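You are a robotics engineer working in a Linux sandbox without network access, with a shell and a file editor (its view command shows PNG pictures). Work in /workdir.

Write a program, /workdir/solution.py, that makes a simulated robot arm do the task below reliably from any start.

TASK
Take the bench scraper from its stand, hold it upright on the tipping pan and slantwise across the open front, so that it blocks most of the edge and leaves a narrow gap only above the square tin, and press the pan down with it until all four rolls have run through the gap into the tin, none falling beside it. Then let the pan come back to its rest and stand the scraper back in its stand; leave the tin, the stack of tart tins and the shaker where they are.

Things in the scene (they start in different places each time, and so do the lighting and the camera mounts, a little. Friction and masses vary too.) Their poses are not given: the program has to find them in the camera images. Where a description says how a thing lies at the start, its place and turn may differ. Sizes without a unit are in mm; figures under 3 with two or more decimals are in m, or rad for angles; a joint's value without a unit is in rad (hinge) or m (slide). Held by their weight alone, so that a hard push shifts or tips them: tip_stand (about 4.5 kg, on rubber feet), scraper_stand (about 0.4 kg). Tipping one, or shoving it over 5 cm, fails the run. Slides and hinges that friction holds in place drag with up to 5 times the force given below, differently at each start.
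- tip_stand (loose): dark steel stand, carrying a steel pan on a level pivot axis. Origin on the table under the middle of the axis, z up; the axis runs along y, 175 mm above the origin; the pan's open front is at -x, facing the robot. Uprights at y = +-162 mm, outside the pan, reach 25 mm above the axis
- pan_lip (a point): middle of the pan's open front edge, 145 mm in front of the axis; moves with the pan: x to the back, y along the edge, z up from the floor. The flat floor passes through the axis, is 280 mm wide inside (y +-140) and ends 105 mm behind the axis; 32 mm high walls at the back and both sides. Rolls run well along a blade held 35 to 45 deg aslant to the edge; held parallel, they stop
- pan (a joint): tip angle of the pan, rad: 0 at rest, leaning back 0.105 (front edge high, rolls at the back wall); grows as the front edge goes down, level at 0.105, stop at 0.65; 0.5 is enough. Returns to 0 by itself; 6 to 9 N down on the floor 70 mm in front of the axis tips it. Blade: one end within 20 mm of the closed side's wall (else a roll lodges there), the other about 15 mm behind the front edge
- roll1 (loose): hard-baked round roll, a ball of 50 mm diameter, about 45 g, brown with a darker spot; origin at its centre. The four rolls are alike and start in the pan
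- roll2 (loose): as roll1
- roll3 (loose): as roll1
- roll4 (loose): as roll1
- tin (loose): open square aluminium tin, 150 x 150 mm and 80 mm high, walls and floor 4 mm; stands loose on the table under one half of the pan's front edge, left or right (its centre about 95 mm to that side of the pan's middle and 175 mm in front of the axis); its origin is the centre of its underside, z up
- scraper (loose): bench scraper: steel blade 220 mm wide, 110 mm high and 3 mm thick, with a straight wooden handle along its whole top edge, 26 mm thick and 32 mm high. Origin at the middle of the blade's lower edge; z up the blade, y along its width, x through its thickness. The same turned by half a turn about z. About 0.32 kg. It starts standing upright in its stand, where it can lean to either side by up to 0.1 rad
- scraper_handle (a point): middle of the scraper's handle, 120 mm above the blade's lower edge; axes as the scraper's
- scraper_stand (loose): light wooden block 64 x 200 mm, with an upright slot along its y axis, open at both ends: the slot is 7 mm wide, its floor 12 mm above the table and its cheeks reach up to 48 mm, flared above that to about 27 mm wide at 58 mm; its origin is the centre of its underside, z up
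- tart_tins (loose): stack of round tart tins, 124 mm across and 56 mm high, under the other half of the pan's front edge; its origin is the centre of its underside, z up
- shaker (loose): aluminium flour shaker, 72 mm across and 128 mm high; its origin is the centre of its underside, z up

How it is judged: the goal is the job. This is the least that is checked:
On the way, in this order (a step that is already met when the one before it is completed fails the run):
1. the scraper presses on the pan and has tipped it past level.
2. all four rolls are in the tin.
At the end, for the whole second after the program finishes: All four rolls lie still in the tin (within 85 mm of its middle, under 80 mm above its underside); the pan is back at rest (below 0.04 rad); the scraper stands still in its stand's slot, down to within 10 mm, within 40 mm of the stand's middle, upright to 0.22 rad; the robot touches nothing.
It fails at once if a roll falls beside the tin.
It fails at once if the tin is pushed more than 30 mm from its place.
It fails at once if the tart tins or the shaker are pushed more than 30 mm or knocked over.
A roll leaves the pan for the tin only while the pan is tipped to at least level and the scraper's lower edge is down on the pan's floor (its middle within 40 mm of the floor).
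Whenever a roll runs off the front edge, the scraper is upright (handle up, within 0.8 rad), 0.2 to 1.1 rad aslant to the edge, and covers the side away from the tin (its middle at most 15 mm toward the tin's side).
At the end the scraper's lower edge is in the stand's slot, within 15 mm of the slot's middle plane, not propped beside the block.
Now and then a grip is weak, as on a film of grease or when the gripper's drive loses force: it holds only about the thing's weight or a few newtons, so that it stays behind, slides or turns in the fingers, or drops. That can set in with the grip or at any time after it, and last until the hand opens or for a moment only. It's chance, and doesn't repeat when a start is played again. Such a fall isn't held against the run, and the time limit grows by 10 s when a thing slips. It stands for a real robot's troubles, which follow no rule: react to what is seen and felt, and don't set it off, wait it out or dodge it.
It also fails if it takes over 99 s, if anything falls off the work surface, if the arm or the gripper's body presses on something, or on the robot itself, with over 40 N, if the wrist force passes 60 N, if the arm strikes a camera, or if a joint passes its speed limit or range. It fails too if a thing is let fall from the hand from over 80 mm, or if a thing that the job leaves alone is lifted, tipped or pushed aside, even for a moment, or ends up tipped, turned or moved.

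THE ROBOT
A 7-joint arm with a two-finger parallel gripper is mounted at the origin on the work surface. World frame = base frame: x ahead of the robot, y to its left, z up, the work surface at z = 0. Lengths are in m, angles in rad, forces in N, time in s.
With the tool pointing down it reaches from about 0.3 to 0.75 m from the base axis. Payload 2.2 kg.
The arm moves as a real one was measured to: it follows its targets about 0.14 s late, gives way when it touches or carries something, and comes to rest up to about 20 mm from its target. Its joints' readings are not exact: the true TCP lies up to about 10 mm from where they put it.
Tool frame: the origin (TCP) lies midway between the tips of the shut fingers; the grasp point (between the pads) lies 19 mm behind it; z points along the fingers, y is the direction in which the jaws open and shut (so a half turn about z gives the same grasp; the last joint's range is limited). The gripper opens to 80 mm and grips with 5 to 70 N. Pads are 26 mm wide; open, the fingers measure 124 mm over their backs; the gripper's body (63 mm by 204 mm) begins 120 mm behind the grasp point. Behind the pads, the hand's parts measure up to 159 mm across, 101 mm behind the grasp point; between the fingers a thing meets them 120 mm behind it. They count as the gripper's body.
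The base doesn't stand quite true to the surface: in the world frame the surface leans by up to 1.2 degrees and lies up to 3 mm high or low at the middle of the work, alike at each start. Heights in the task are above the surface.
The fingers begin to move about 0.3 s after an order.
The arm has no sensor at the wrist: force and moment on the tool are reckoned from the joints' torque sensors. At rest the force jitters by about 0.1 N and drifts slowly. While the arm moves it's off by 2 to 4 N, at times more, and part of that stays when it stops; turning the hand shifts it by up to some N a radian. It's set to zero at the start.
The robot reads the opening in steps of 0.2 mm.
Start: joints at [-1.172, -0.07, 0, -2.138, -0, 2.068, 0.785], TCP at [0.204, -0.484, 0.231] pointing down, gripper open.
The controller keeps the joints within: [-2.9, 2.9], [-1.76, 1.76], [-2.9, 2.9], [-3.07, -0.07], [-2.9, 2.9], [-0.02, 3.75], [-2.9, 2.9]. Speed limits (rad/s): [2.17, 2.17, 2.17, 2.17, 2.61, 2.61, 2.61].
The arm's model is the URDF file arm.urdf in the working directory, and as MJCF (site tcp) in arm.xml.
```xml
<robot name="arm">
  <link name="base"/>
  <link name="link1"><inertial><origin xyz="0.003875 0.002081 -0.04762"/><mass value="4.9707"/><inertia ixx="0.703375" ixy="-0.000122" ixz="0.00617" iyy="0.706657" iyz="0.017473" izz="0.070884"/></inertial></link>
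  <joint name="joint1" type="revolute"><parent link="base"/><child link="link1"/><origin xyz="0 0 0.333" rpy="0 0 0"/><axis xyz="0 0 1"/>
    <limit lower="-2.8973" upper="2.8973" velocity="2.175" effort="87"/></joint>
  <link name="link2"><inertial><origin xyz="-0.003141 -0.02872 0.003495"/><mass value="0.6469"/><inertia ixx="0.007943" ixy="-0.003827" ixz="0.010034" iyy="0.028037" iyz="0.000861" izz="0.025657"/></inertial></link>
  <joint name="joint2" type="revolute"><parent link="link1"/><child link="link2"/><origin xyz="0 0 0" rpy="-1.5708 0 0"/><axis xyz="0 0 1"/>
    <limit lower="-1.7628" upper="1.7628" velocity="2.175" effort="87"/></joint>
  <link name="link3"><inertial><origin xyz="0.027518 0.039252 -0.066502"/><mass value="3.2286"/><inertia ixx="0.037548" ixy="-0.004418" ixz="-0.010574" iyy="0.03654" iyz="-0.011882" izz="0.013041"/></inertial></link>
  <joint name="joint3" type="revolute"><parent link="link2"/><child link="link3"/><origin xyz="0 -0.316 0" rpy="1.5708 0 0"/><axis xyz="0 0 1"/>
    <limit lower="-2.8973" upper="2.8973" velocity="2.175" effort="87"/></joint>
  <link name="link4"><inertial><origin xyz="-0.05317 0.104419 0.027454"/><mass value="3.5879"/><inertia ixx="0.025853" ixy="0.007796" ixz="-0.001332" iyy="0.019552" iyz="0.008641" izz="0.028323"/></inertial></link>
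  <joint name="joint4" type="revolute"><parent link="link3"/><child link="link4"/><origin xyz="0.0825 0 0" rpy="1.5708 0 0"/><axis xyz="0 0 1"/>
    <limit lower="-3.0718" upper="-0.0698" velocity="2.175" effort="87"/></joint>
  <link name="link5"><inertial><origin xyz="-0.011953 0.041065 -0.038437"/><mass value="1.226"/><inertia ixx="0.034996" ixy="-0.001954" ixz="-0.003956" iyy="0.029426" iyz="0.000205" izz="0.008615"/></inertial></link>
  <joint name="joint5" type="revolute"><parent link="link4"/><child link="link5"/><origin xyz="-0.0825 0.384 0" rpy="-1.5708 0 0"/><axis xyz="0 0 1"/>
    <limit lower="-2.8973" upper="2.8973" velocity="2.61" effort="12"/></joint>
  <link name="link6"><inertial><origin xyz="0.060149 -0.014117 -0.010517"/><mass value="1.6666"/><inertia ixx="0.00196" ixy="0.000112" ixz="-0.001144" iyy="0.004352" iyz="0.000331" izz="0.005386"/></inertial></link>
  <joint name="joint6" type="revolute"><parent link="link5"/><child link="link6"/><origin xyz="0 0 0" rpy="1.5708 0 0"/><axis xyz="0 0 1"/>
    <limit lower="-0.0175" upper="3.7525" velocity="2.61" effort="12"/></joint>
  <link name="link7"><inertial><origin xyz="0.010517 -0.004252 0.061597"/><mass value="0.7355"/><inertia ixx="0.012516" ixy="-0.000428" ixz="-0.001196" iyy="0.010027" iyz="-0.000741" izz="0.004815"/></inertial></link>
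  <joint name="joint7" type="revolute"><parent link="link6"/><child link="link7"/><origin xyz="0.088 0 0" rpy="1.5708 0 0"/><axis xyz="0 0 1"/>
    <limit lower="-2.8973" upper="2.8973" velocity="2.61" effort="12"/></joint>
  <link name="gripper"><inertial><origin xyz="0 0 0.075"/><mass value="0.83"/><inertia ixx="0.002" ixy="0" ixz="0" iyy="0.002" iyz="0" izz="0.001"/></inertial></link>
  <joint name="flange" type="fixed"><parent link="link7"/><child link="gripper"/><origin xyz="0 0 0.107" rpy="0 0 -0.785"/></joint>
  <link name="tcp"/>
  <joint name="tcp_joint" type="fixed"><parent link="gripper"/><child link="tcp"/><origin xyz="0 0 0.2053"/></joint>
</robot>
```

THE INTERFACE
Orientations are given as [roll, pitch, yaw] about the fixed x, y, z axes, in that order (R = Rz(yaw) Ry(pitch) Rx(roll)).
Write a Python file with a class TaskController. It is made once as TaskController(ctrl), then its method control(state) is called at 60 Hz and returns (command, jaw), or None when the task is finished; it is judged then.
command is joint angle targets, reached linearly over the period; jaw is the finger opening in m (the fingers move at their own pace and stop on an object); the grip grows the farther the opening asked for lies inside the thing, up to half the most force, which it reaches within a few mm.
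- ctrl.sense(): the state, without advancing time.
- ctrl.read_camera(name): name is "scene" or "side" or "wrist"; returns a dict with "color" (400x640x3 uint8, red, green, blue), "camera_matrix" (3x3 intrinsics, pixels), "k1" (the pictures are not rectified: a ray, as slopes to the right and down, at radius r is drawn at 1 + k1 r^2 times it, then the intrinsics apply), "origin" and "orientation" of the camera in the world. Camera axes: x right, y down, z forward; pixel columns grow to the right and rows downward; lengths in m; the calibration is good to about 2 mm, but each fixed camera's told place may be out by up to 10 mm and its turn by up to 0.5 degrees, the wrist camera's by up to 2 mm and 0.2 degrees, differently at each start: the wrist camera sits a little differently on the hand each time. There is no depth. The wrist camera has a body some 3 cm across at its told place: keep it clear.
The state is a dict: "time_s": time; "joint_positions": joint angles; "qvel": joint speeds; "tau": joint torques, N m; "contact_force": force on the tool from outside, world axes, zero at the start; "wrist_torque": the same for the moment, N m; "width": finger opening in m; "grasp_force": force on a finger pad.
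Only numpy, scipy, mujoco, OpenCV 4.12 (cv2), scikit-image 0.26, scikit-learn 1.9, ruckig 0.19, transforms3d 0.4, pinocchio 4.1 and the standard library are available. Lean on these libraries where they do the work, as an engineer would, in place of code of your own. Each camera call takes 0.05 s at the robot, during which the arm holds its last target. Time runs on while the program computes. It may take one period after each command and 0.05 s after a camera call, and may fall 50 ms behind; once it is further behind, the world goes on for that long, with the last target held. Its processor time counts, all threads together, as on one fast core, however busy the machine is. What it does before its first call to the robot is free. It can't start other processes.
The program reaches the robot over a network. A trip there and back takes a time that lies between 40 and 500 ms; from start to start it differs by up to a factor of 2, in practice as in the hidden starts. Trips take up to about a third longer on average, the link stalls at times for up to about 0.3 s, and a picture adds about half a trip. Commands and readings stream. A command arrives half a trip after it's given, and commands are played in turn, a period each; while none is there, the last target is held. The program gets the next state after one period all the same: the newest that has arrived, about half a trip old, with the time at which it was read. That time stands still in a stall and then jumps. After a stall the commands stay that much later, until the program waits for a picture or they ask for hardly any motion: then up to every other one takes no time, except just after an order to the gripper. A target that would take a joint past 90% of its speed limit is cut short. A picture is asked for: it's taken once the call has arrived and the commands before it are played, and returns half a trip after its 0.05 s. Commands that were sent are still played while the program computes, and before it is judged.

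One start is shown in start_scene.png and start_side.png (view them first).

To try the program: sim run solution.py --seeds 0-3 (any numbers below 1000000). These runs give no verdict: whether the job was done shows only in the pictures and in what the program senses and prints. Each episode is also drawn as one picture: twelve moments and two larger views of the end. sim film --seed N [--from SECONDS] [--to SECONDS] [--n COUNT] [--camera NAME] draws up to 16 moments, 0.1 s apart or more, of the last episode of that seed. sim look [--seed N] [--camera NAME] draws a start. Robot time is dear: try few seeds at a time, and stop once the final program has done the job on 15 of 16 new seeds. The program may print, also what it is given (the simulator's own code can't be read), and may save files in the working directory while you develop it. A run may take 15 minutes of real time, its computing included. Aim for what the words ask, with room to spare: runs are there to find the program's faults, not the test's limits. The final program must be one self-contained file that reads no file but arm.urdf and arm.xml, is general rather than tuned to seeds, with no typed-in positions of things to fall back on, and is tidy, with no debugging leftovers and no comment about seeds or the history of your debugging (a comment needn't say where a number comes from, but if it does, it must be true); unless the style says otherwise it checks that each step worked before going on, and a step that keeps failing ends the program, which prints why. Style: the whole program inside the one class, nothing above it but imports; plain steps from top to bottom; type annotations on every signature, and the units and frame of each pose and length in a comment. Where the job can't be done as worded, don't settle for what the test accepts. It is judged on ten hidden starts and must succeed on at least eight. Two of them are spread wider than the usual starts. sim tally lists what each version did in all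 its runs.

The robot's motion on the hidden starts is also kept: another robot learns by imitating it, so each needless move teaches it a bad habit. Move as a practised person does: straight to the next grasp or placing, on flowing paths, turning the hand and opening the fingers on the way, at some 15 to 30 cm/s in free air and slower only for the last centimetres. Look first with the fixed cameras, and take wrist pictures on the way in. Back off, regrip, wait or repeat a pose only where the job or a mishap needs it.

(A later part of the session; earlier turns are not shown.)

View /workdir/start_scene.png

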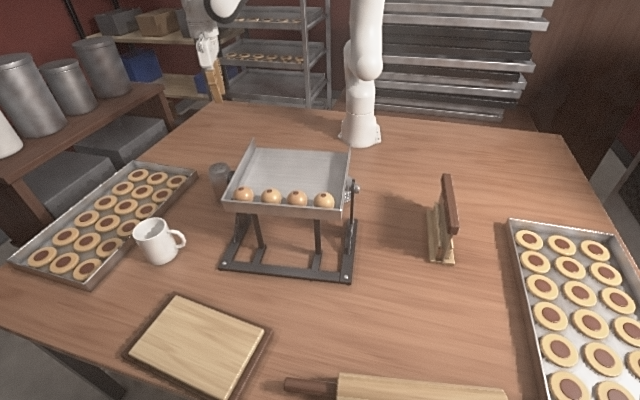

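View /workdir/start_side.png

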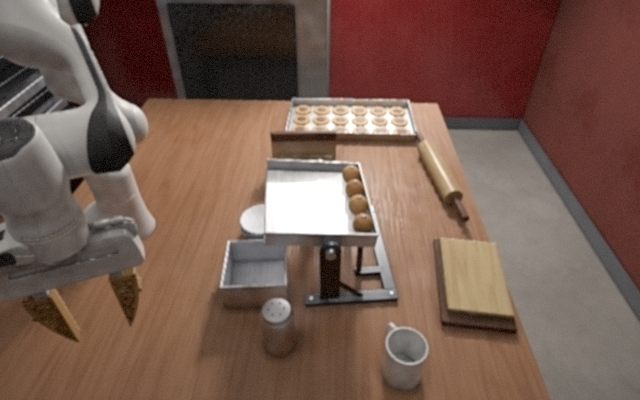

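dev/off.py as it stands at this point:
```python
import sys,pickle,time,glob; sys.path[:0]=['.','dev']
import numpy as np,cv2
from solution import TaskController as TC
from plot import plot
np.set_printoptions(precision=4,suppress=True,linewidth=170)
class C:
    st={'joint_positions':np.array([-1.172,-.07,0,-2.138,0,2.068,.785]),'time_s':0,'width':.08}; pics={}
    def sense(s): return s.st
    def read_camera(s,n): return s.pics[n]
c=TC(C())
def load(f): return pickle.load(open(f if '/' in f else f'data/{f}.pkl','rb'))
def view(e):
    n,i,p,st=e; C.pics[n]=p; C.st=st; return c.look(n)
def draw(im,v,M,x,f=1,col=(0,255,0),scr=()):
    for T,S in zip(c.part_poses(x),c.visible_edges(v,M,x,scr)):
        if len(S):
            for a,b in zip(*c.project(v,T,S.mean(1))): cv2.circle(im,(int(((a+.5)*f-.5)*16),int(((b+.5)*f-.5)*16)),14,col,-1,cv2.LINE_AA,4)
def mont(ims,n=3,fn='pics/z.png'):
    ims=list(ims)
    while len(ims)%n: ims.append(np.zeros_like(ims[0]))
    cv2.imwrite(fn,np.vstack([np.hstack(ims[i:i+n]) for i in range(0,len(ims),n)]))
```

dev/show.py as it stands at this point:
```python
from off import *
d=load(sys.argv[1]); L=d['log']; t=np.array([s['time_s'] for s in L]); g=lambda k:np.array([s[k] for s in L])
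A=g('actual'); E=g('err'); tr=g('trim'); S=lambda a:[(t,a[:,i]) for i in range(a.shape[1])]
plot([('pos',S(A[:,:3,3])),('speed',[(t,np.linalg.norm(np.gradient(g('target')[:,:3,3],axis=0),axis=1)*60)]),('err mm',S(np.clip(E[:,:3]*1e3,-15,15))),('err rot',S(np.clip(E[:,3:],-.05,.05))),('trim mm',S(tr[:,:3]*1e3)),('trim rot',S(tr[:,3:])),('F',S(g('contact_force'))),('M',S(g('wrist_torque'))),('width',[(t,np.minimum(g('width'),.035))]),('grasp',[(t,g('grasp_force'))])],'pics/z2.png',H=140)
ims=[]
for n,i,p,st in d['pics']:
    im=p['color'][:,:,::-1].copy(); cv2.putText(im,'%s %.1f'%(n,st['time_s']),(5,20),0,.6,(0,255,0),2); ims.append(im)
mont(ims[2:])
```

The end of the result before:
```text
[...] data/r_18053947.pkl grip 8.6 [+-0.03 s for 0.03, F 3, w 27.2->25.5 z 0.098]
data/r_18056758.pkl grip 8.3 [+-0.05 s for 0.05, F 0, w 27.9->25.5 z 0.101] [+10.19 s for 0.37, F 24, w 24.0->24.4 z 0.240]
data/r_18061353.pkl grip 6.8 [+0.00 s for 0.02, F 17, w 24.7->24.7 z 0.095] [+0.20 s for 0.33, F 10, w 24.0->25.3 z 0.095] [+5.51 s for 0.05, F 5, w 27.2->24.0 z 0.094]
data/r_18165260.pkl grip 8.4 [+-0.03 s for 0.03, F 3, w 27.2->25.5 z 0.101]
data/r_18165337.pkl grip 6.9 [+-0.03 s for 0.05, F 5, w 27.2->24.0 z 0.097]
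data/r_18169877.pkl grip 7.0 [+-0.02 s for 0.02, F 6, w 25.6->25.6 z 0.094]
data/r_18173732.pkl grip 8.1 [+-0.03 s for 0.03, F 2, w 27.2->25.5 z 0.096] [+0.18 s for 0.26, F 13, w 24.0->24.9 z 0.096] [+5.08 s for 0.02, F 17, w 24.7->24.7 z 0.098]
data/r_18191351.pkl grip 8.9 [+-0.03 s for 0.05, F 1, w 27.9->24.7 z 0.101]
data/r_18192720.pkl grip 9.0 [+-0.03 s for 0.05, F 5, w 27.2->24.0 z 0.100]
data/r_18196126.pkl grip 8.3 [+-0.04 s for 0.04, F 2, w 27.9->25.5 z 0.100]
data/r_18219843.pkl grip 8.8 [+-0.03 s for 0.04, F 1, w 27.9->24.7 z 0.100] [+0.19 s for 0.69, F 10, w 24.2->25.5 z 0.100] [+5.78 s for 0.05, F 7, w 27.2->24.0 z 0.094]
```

```bash
cd /workdir; cat > dev/ins.py <<'E'
from off import *
pan=[]
for f in sys.argv[1:]:
    d=load(f); L=d['log']; P=d['pics']; k=[i for i,e in enumerate(P) if e[0]=='scene' and i>2][0]; i0=P[k][1]; L=L[i0:i0+330]
    seat=[s['target'] for s in d['log'][:i0] if s['jaw']==0 and s['width']>.05][-1]; Si=np.linalg.inv(seat)
    t=np.array([s['time_s'] for s in L]); A=np.array([Si@s['actual'] for s in L]); B=A[:,:3,3]-.094*A[:,:3,2]+[0,0,.094]; F=np.array([s['contact_force'] for s in L]); F=(F-F[:10].mean(0))@seat[:3,:3]
    G=np.array([Si@s['actual'] for s in d['log'][:i0] if s['jaw']==0 and s['grasp_force']>30 and abs(s['target'][2,3]-seat[2,3])<1e-3][-1]); print(f,'at grasp',(G[:3,3]-.094*G[:3,2]+[0,0,.094])*1e3)
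    pan+=[(f+' blade x,y mm; z cm',[(t,B[:,0]*1e3),(t,B[:,1]*1e3),(t,B[:,2]*100)]),('F',[(t,F[:,i]) for i in range(3)])]
plot(pan,'pics/z2.png',H=150)
E
python dev/ins.py r_18169877 r_18219843 r_18165260 r_18191351 r_18173732; sed -i 's/^plot(/0 and plot(/' dev/show.py; python dev/show.py r_18219843; sed -i 's/^0 and plot(/plot(/' dev/show.py
```

View /workdir/pics/z2.png

View /workdir/pics/z.png

```text
r_18169877 at grasp [ 0.5567  0.1661 -2.1066]
r_18219843 at grasp [-0.1682 -0.033  -3.938 ]
r_18165260 at grasp [ 0.6573 -0.2797 -1.4483]
r_18191351 at grasp [ 0.4038  0.4465 -1.9484]
r_18173732 at grasp [-0.0652 -0.322  -3.1054]
```

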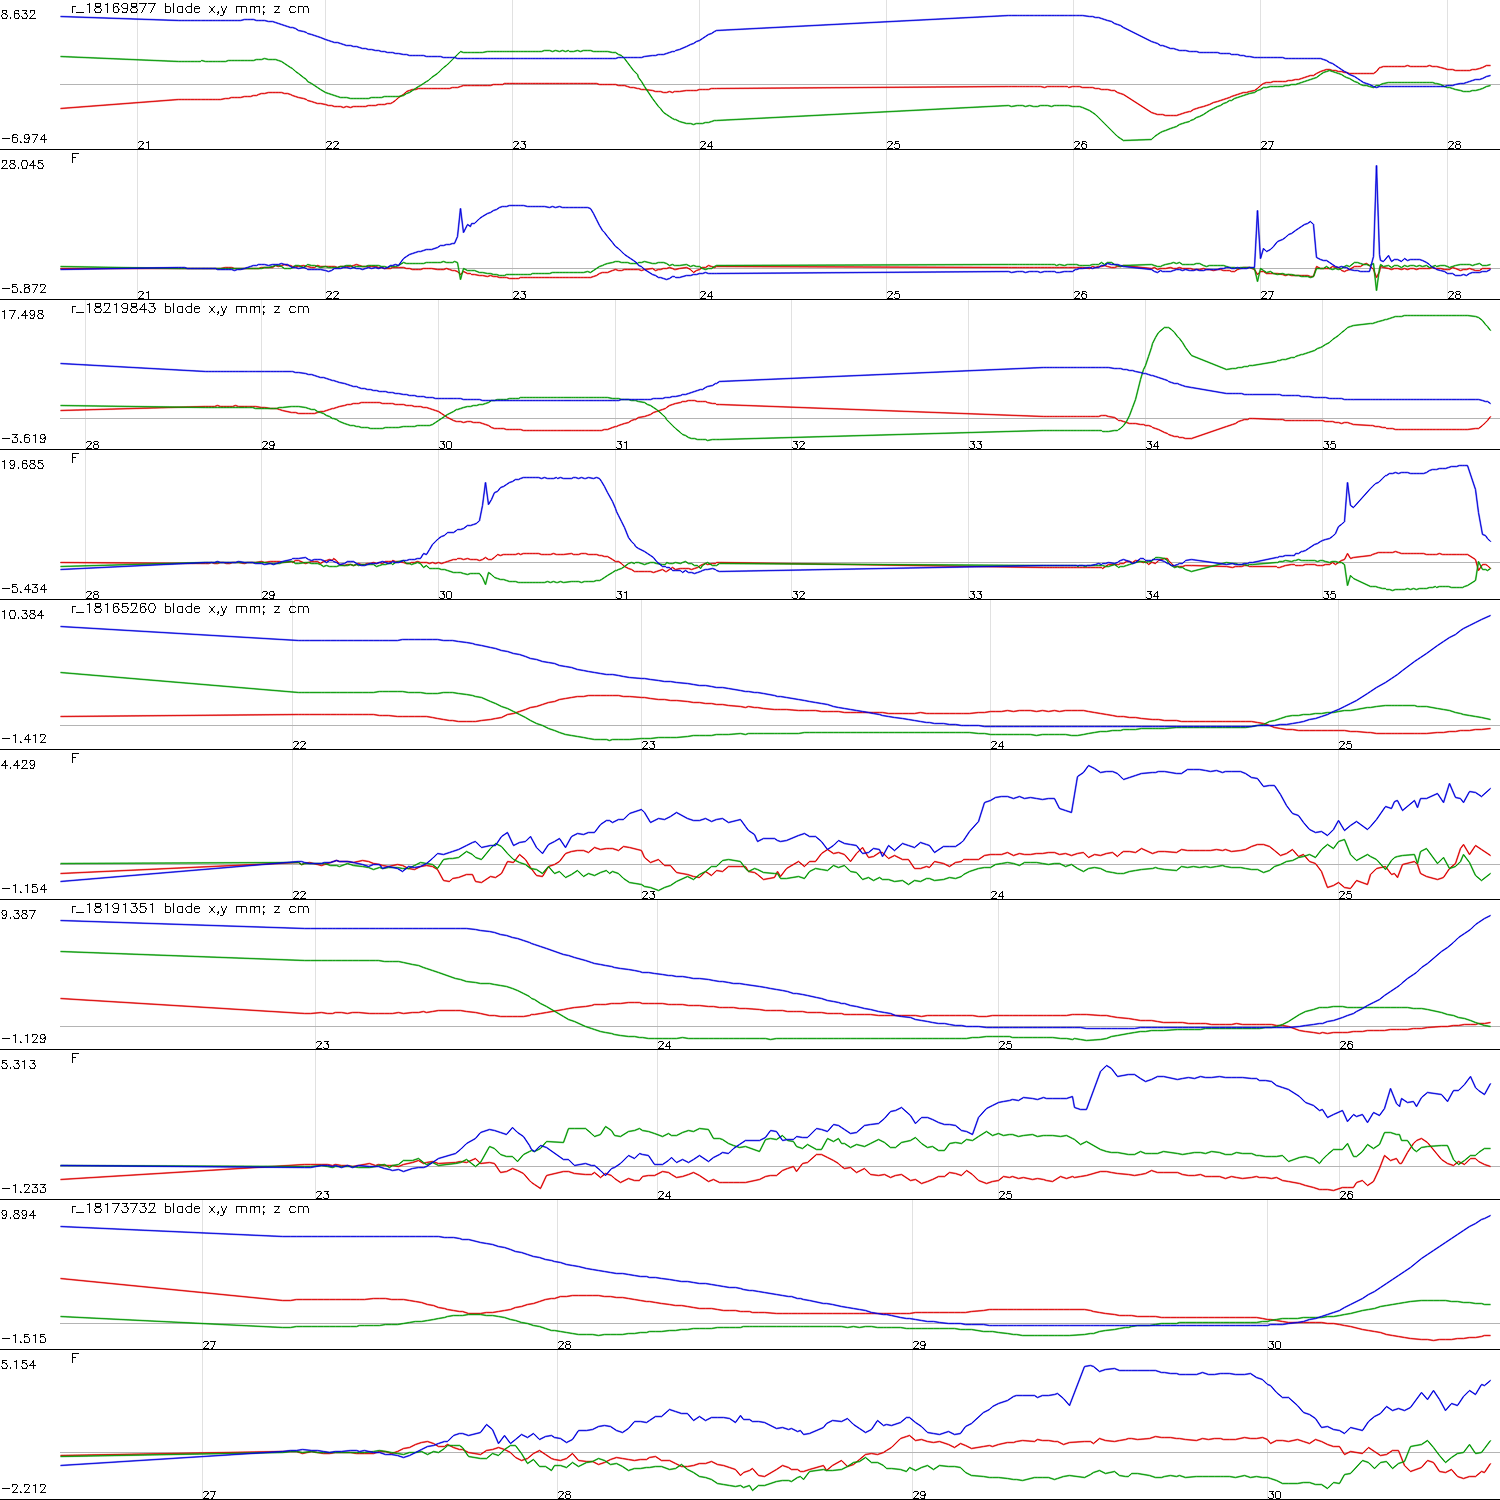

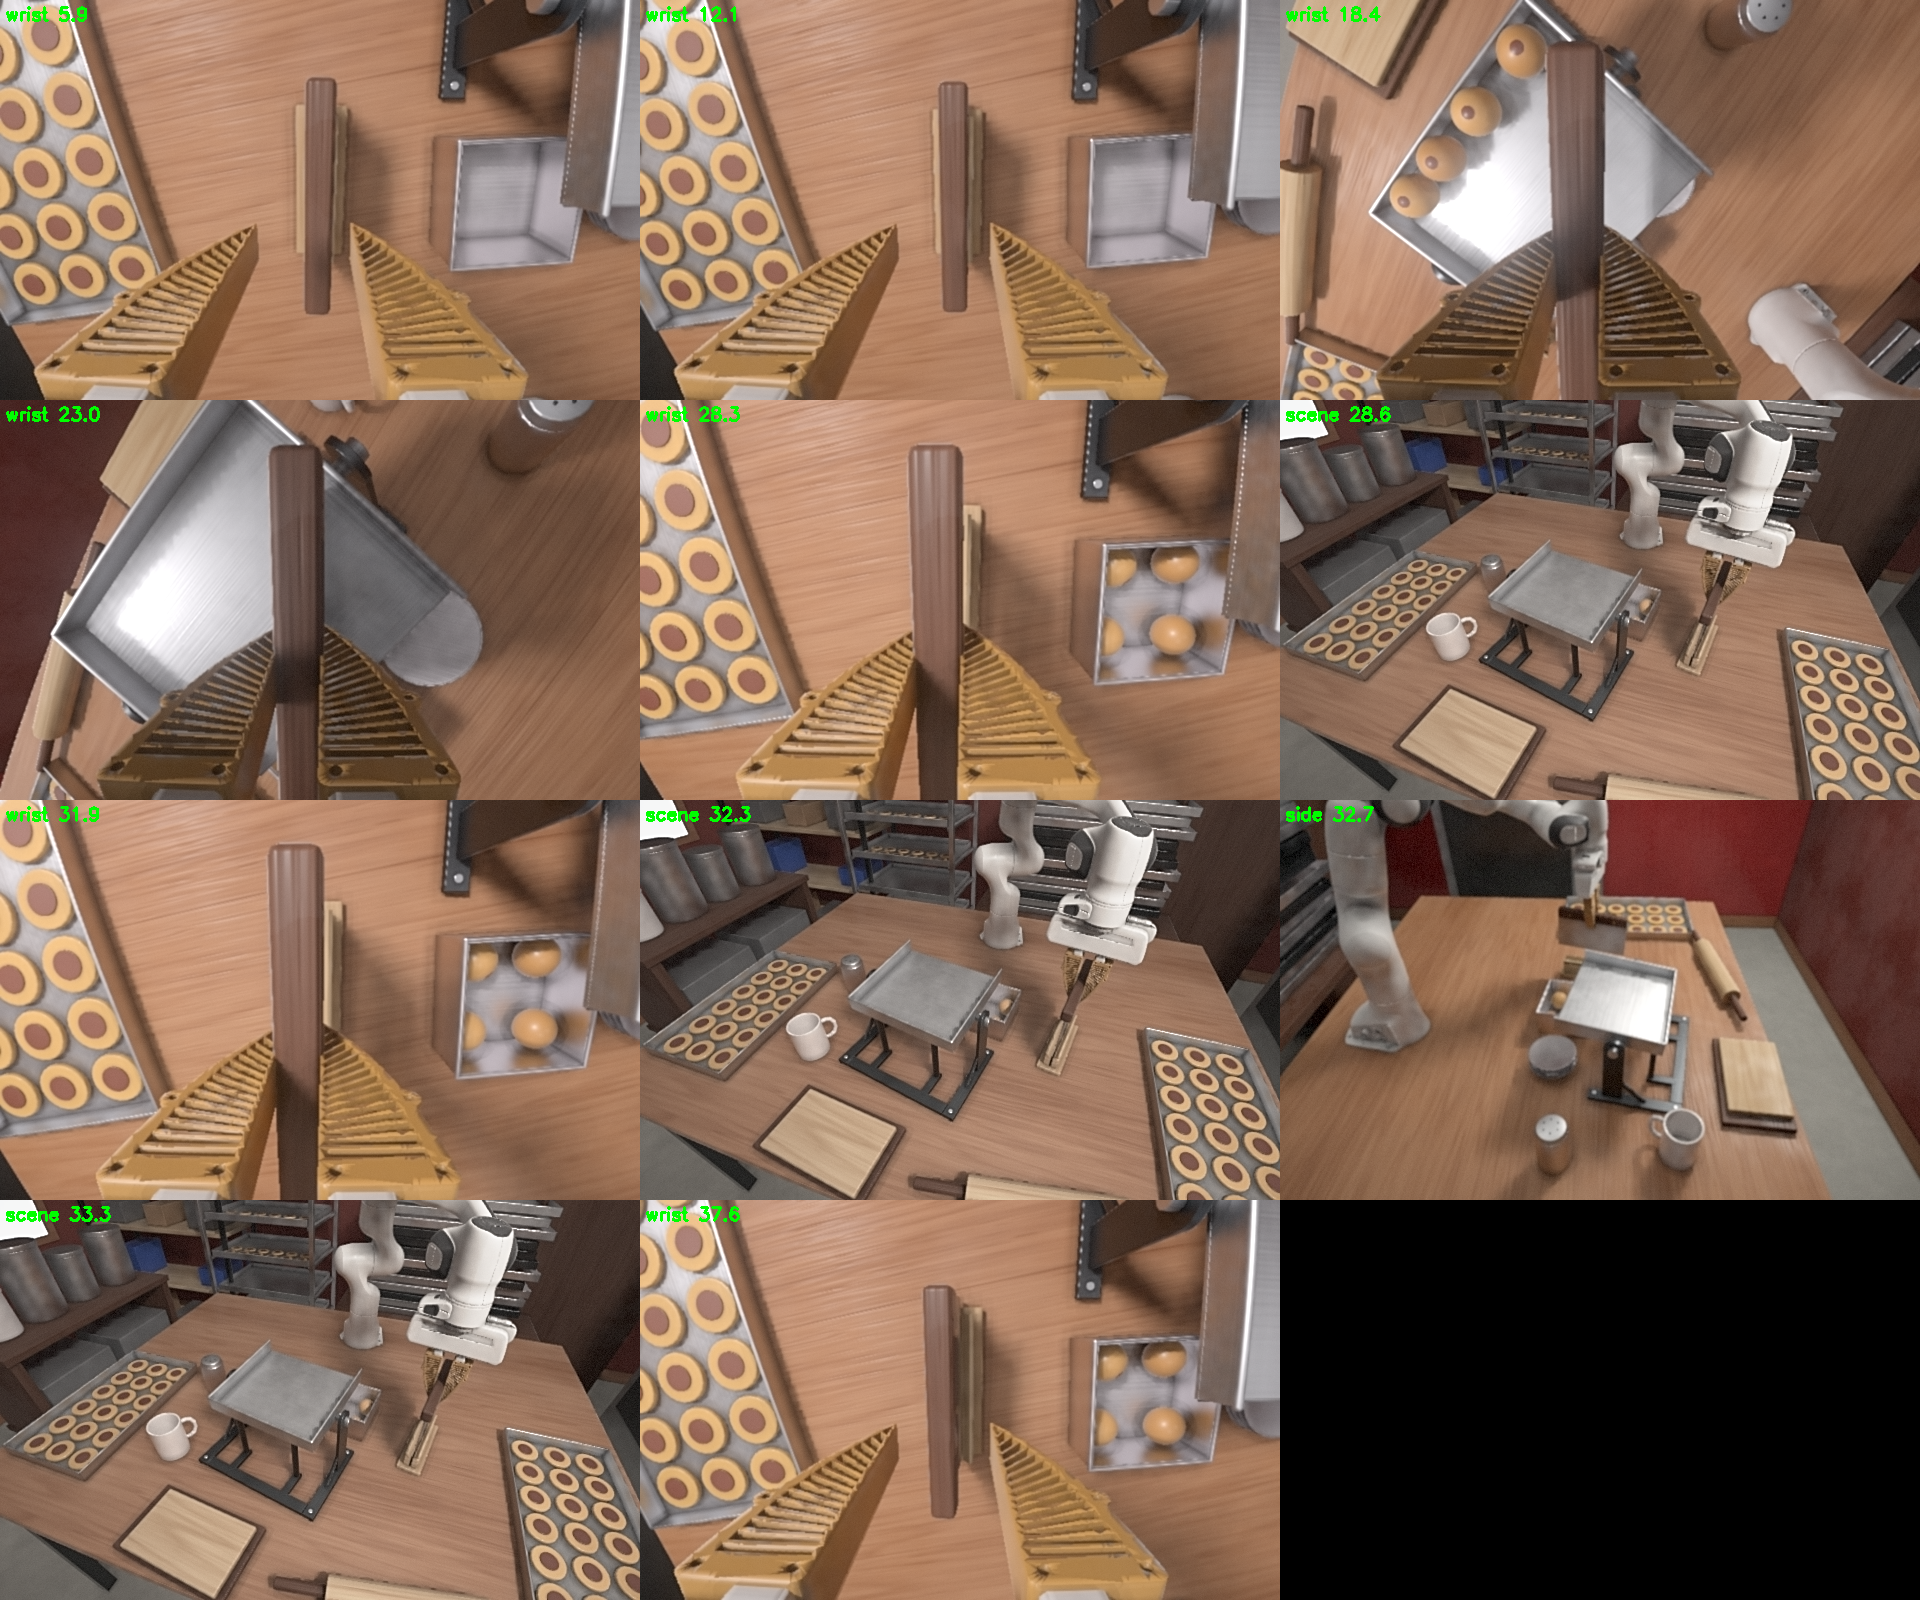

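```bash
cd /workdir; cat > dev/t9.py <<'E'
from off import *
fs=[l.split()[1] for l in open('dev/runs.txt') if 'LOG' in l][-12:]; ims=[]
for f in fs:
    d=load(f); P=d['pics']; W=[e for e in P if e[0]=='wrist']; held=[e for e in W if e[3]['width']<.03]; out=[]
    inh=lambda v:dict(v,pose=np.linalg.inv(v['hand'])@v['pose'])
    xs=np.linspace(-.005,.005,41); X=np.zeros((41,8)); X[:,0]=xs
    for e in W[0],W[-1]:
        v=inh(view(e)); h=e[3]['width']/2
        zs=np.linspace(.005,.09,20); best=[]
        for s in 1,-1:
            line=np.c_[np.full(20,s*h),np.full(20,.013),zs]; m=c.match(v,.8,X,[np.stack([line[:-1],line[1:]],1)]); best.append(m)
        out.append('fing %.1f %.1f'%(xs[best[0].argmax()]*1e3,xs[best[1].argmax()]*1e3))
    ims.append(cv2.resize(v['color'][200:400,180:440,::-1],None,fx=2,fy=2))
    for s in 1,-1:
        for y in .013,-.013:
            for a,b in zip(*c.project(v,np.eye(4),np.c_[np.full(20,s*h),np.full(20,y),zs])): cv2.circle(ims[-1],(int((a-180+.5)*2),int((b-200+.5)*2)),1,(0,255,0),-1)
    for e in held[:3]:
        v=inh(view(e)); ys=np.linspace(.02,.1,17); G=np.array([[x,0,0,0,0,0,0,0] for x in xs]); best=(-9,)
        for hw in np.arange(.0115,.0135,.00025):
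            E=np.concatenate([np.stack([l[:-1],l[1:]],1) for l in [np.c_[np.full(17,s*hw),ys,np.full(17,.039)] for s in(1,-1)]]); m=c.match(v,.8,G,[E]); best=max(best,(m.max(),xs[m.argmax()],hw))
        out.append('h %.1f(%.1f,%.2f)'%(best[1]*1e3,best[2]*1e3,best[0]))
    v=view(held[2] if len(held)>2 else held[-1]); S=c.Model(c.stand_model.fixed,[])
    v0=view(W[0] if len(W)<6 or W[1][3]['width']<.03 else W[1]); s0=c.fit([v0],c.stand_model,np.r_[d['stand'][:6],0,0],[.004,.004,.004,0,0,.02,.05,.004],thorough=True)[0]
    r,m=c.fit([v],S,s0,[.003,.003,0,0,0,.005,0,0],[(b+[[-.001],[.001]],T) for b,T in c.hand_solids(v['hand'])],thorough=False)
    print(f,*out,'stand moved',((np.linalg.inv(c.frames(s0[:6]))@np.r_[r[:3],1])[:2]*1e3).round(1),round(m,2))
mont(ims[:8],4)
E
python dev/t9.py
```

View /workdir/pics/z.png

```text
data/r_18053947.pkl fing -0.5 -0.5 fing -0.5 -0.3 h 1.7(12.2,0.79) h -0.3(12.0,0.80) h 0.5(12.2,0.76) stand moved [0.5 1.1] 0.81
data/r_18061353.pkl fing -2.0 -3.3 fing 0.0 -1.5 h -1.7(12.5,0.80) h 0.3(12.0,0.78) h 0.5(12.2,0.77) stand moved [-0.6 -3.1] 0.79
data/r_18056758.pkl fing 0.0 1.5 fing 0.3 0.7 h 2.0(12.2,0.81) h 0.3(12.0,0.85) h 0.7(12.0,0.80) stand moved [0.5 1.4] 0.8
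data/r_18052420.pkl fing -4.2 -3.5 fing -0.7 -1.7 h -1.0(12.5,0.86) h -0.7(12.0,0.84) h -2.3(12.8,0.79) stand moved [1.1 0.3] 0.7
data/r_18165260.pkl fing -1.0 0.5 fing -1.0 -0.7 h 1.3(12.0,0.86) h -0.7(12.5,0.86) h 0.0(12.2,0.75) stand moved [ 0.2 -1.4] 0.82
data/r_18165337.pkl fing -1.3 -1.7 fing 0.7 -0.5 h -0.7(12.5,0.79) h 0.3(12.2,0.79) h -0.5(13.0,0.75) stand moved [-1.   6.8] 0.67
data/r_18169877.pkl fing -3.3 -1.3 fing -1.3 0.3 h -3.5(12.2,0.84) h -2.5(12.8,0.81) h -3.5(13.3,0.78) stand moved [ 6.2 -4.6] 0.68
data/r_18173732.pkl fing 0.3 1.3 fing -3.3 -0.3 h 1.5(12.5,0.81) h 0.5(12.2,0.82) h 2.5(11.5,0.73) stand moved [-0.9  1.3] 0.73
data/r_18191351.pkl fing -5.0 -0.3 fing -1.3 -1.5 h 1.5(12.2,0.83) h -0.7(12.5,0.84) h 0.5(12.5,0.76) stand moved [-0.2  0.4] 0.72
data/r_18192720.pkl fing 0.5 1.5 fing 0.5 -0.3 h 2.8(12.5,0.77) h 0.5(12.5,0.78) h 1.0(12.5,0.69) stand moved [0.6 1.2] 0.63
data/r_18196126.pkl fing -1.0 1.0 fing -1.0 -0.5 h 2.3(12.2,0.75) h 0.3(12.5,0.71) h -1.3(11.5,0.68) stand moved [ 1. -0.] 0.72
data/r_18219843.pkl fing -2.3 -1.7 fing -2.3 -2.8 h 0.0(13.3,0.77) h -1.7(12.8,0.80) h -1.7(12.5,0.77) stand moved [ 1.2 -2. ] 0.54
```

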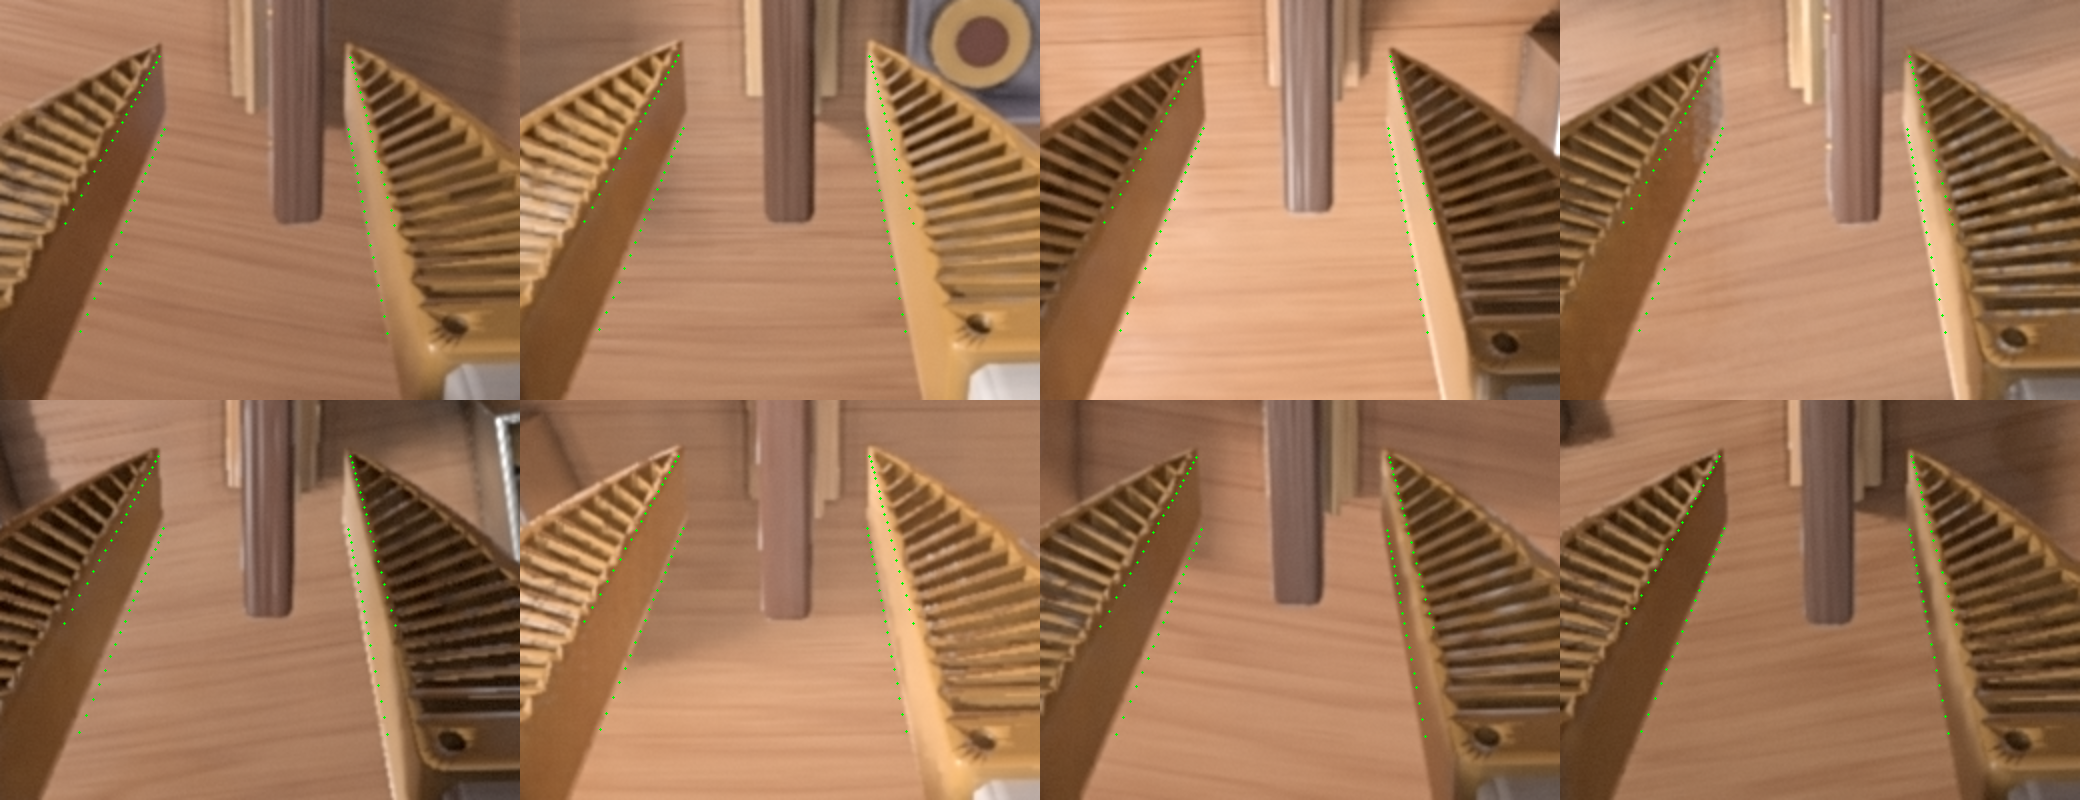

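```bash
cd /workdir; cat > dev/t9.py <<'E'
from off import *
fs=[l.split()[1] for l in open('dev/runs.txt') if 'LOG' in l][-16:]; ims=[]
z=load('c0_0'); v=view(('wrist',0,z['wrist'],z['st'])); mount=np.linalg.inv(v['hand'])@v['pose']; print(mount)
xs=np.linspace(-.005,.005,41); X=np.zeros((41,8)); X[:,0]=xs
def fing(v,h):
    zs=np.linspace(.005,.1,20); M=[]
    for s in 1,-1:
        line=np.c_[np.full(20,s*h),np.full(20,-.013),zs]; M.append(c.match(v,.8,X,[np.stack([line[:-1],line[1:]],1)]))
    return 'f %.1f %.1f (%.2f %.2f)'%(xs[M[0].argmax()]*1e3,xs[M[1].argmax()]*1e3,M[0].max(),M[1].max())
for f in fs:
    d=load(f); P=d['pics']; W=[e for e in P if e[0]=='wrist']; held=[e for e in W if e[3]['width']<.03]; out=[]
    inh=lambda v:dict(v,pose=mount)
    for e in W[0],W[-1]: out.append(fing(inh(view(e)),e[3]['width']/2))
    for e in held[:3]:
        v=inh(view(e)); ys=np.linspace(.02,.1,17); best=(-9,)
        for hw in np.arange(.0115,.0135,.00025):
            E=np.concatenate([np.stack([l[:-1],l[1:]],1) for l in [np.c_[np.full(17,s*hw),ys,np.full(17,.039)] for s in(1,-1)]]); m=c.match(v,.8,X,[E]); best=max(best,(m.max(),xs[m.argmax()],hw))
        out.append('h %.1f(%.1f)'%(best[1]*1e3,best[2]*1e3))
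    v=view(held[0]); print(f,*out,'moving',(c.difference(v['pose']@np.linalg.inv(mount),v['hand'])[:3]*1e3).round(1))
E
python dev/t9.py
```

```text
[[ 1.      0.0008 -0.0008  0.0114]
 [ 0.0005 -0.9609 -0.2768  0.084 ]
 [-0.001   0.2768 -0.9609  0.1851]
 [ 0.      0.      0.      1.    ]]
data/r_17783232.pkl f 0.0 0.0 (0.69 0.83) f 0.0 0.0 (0.69 0.84) h 0.5(12.0) h 2.3(11.5) h 1.3(11.5) moving [-1.2 -1.5 -1.1]
data/r_17774445.pkl f 4.5 -2.5 (0.81 0.83) f 4.5 -2.5 (0.79 0.82) h -1.7(12.5) h -1.3(12.0) h -1.3(12.5) moving [-1.  -2.2 -0.1]
data/r_17776451.pkl f 2.5 -0.7 (0.52 0.74) f 2.5 -0.7 (0.53 0.78) h -0.3(12.5) h 0.3(12.0) h 1.3(11.5) moving [-1.3 -1.9 -0.1]
data/r_17772444.pkl f 0.3 -1.5 (0.73 0.78) f 0.3 -1.5 (0.79 0.66) h 0.0(12.0) h 0.0(11.8) h -0.5(12.5) moving [-1.   2.2 -0.6]
data/r_18053947.pkl f 0.0 -1.3 (0.51 0.82) f 0.0 -1.3 (0.50 0.82) h -0.5(12.2) h -0.3(12.0) h -0.3(12.2) moving [-1.2 -2.5 -1.2]
data/r_18061353.pkl f 0.5 -1.5 (0.67 0.83) f 0.5 -1.5 (0.67 0.83) h 0.3(12.5) h 0.5(12.0) h 0.5(12.2) moving [-1.4  1.7 -0.5]
data/r_18056758.pkl f 0.0 -0.7 (0.67 0.85) f 0.0 -0.7 (0.66 0.85) h 0.5(12.2) h 0.3(12.0) h 0.5(12.0) moving [-0.7 -1.8 -0.1]
data/r_18052420.pkl f 3.0 -1.7 (0.74 0.85) f 5.0 -1.7 (0.72 0.77) h -1.0(12.2) h -0.7(12.0) h -1.5(12.8) moving [-0.6  1.8 -0.2]
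data/r_18165260.pkl f 5.0 -2.0 (0.74 0.83) f 5.0 -2.0 (0.74 0.84) h -0.7(12.0) h -0.7(12.5) h -0.7(12.2) moving [-0.6 -1.9 -0.1]
data/r_18165337.pkl f 0.5 -1.0 (0.66 0.74) f 0.5 -1.3 (0.52 0.73) h 0.5(12.2) h 0.3(12.2) h -0.5(13.0) moving [-0.6  2.3  0.4]
data/r_18169877.pkl f -1.5 -2.3 (0.79 0.80) f -1.5 -2.3 (0.78 0.82) h -1.7(12.2) h -2.5(12.8) h -4.5(11.8) moving [-1.   1.6 -0.4]
data/r_18173732.pkl f 3.0 0.0 (0.62 0.83) f 3.0 0.0 (0.68 0.84) h 0.3(12.5) h 0.5(12.2) h 1.5(11.5) moving [-0.9 -1.6 -1.1]
data/r_18191351.pkl f 0.0 -2.0 (0.80 0.84) f 0.0 -2.0 (0.80 0.84) h -0.5(12.2) h -0.7(12.5) h -0.5(12.5) moving [-0.1 -2.3  0. ]
data/r_18192720.pkl f 0.7 -0.5 (0.70 0.81) f 0.7 -0.5 (0.73 0.83) h 0.5(12.5) h 0.5(12.5) h 0.7(12.5) moving [-1.1 -2.5 -0.5]
data/r_18196126.pkl f 0.3 -0.5 (0.72 0.85) f 0.3 -0.5 (0.70 0.83) h 0.3(12.5) h 0.3(12.5) h -1.5(11.5) moving [-1.  -2.  -1.6]
data/r_18219843.pkl f -2.0 -3.5 (0.67 0.83) f -2.0 -3.5 (0.70 0.83) h -2.3(13.3) h -2.0(12.8) h -2.3(12.5) moving [-1.4 -2.5 -0.8]
```

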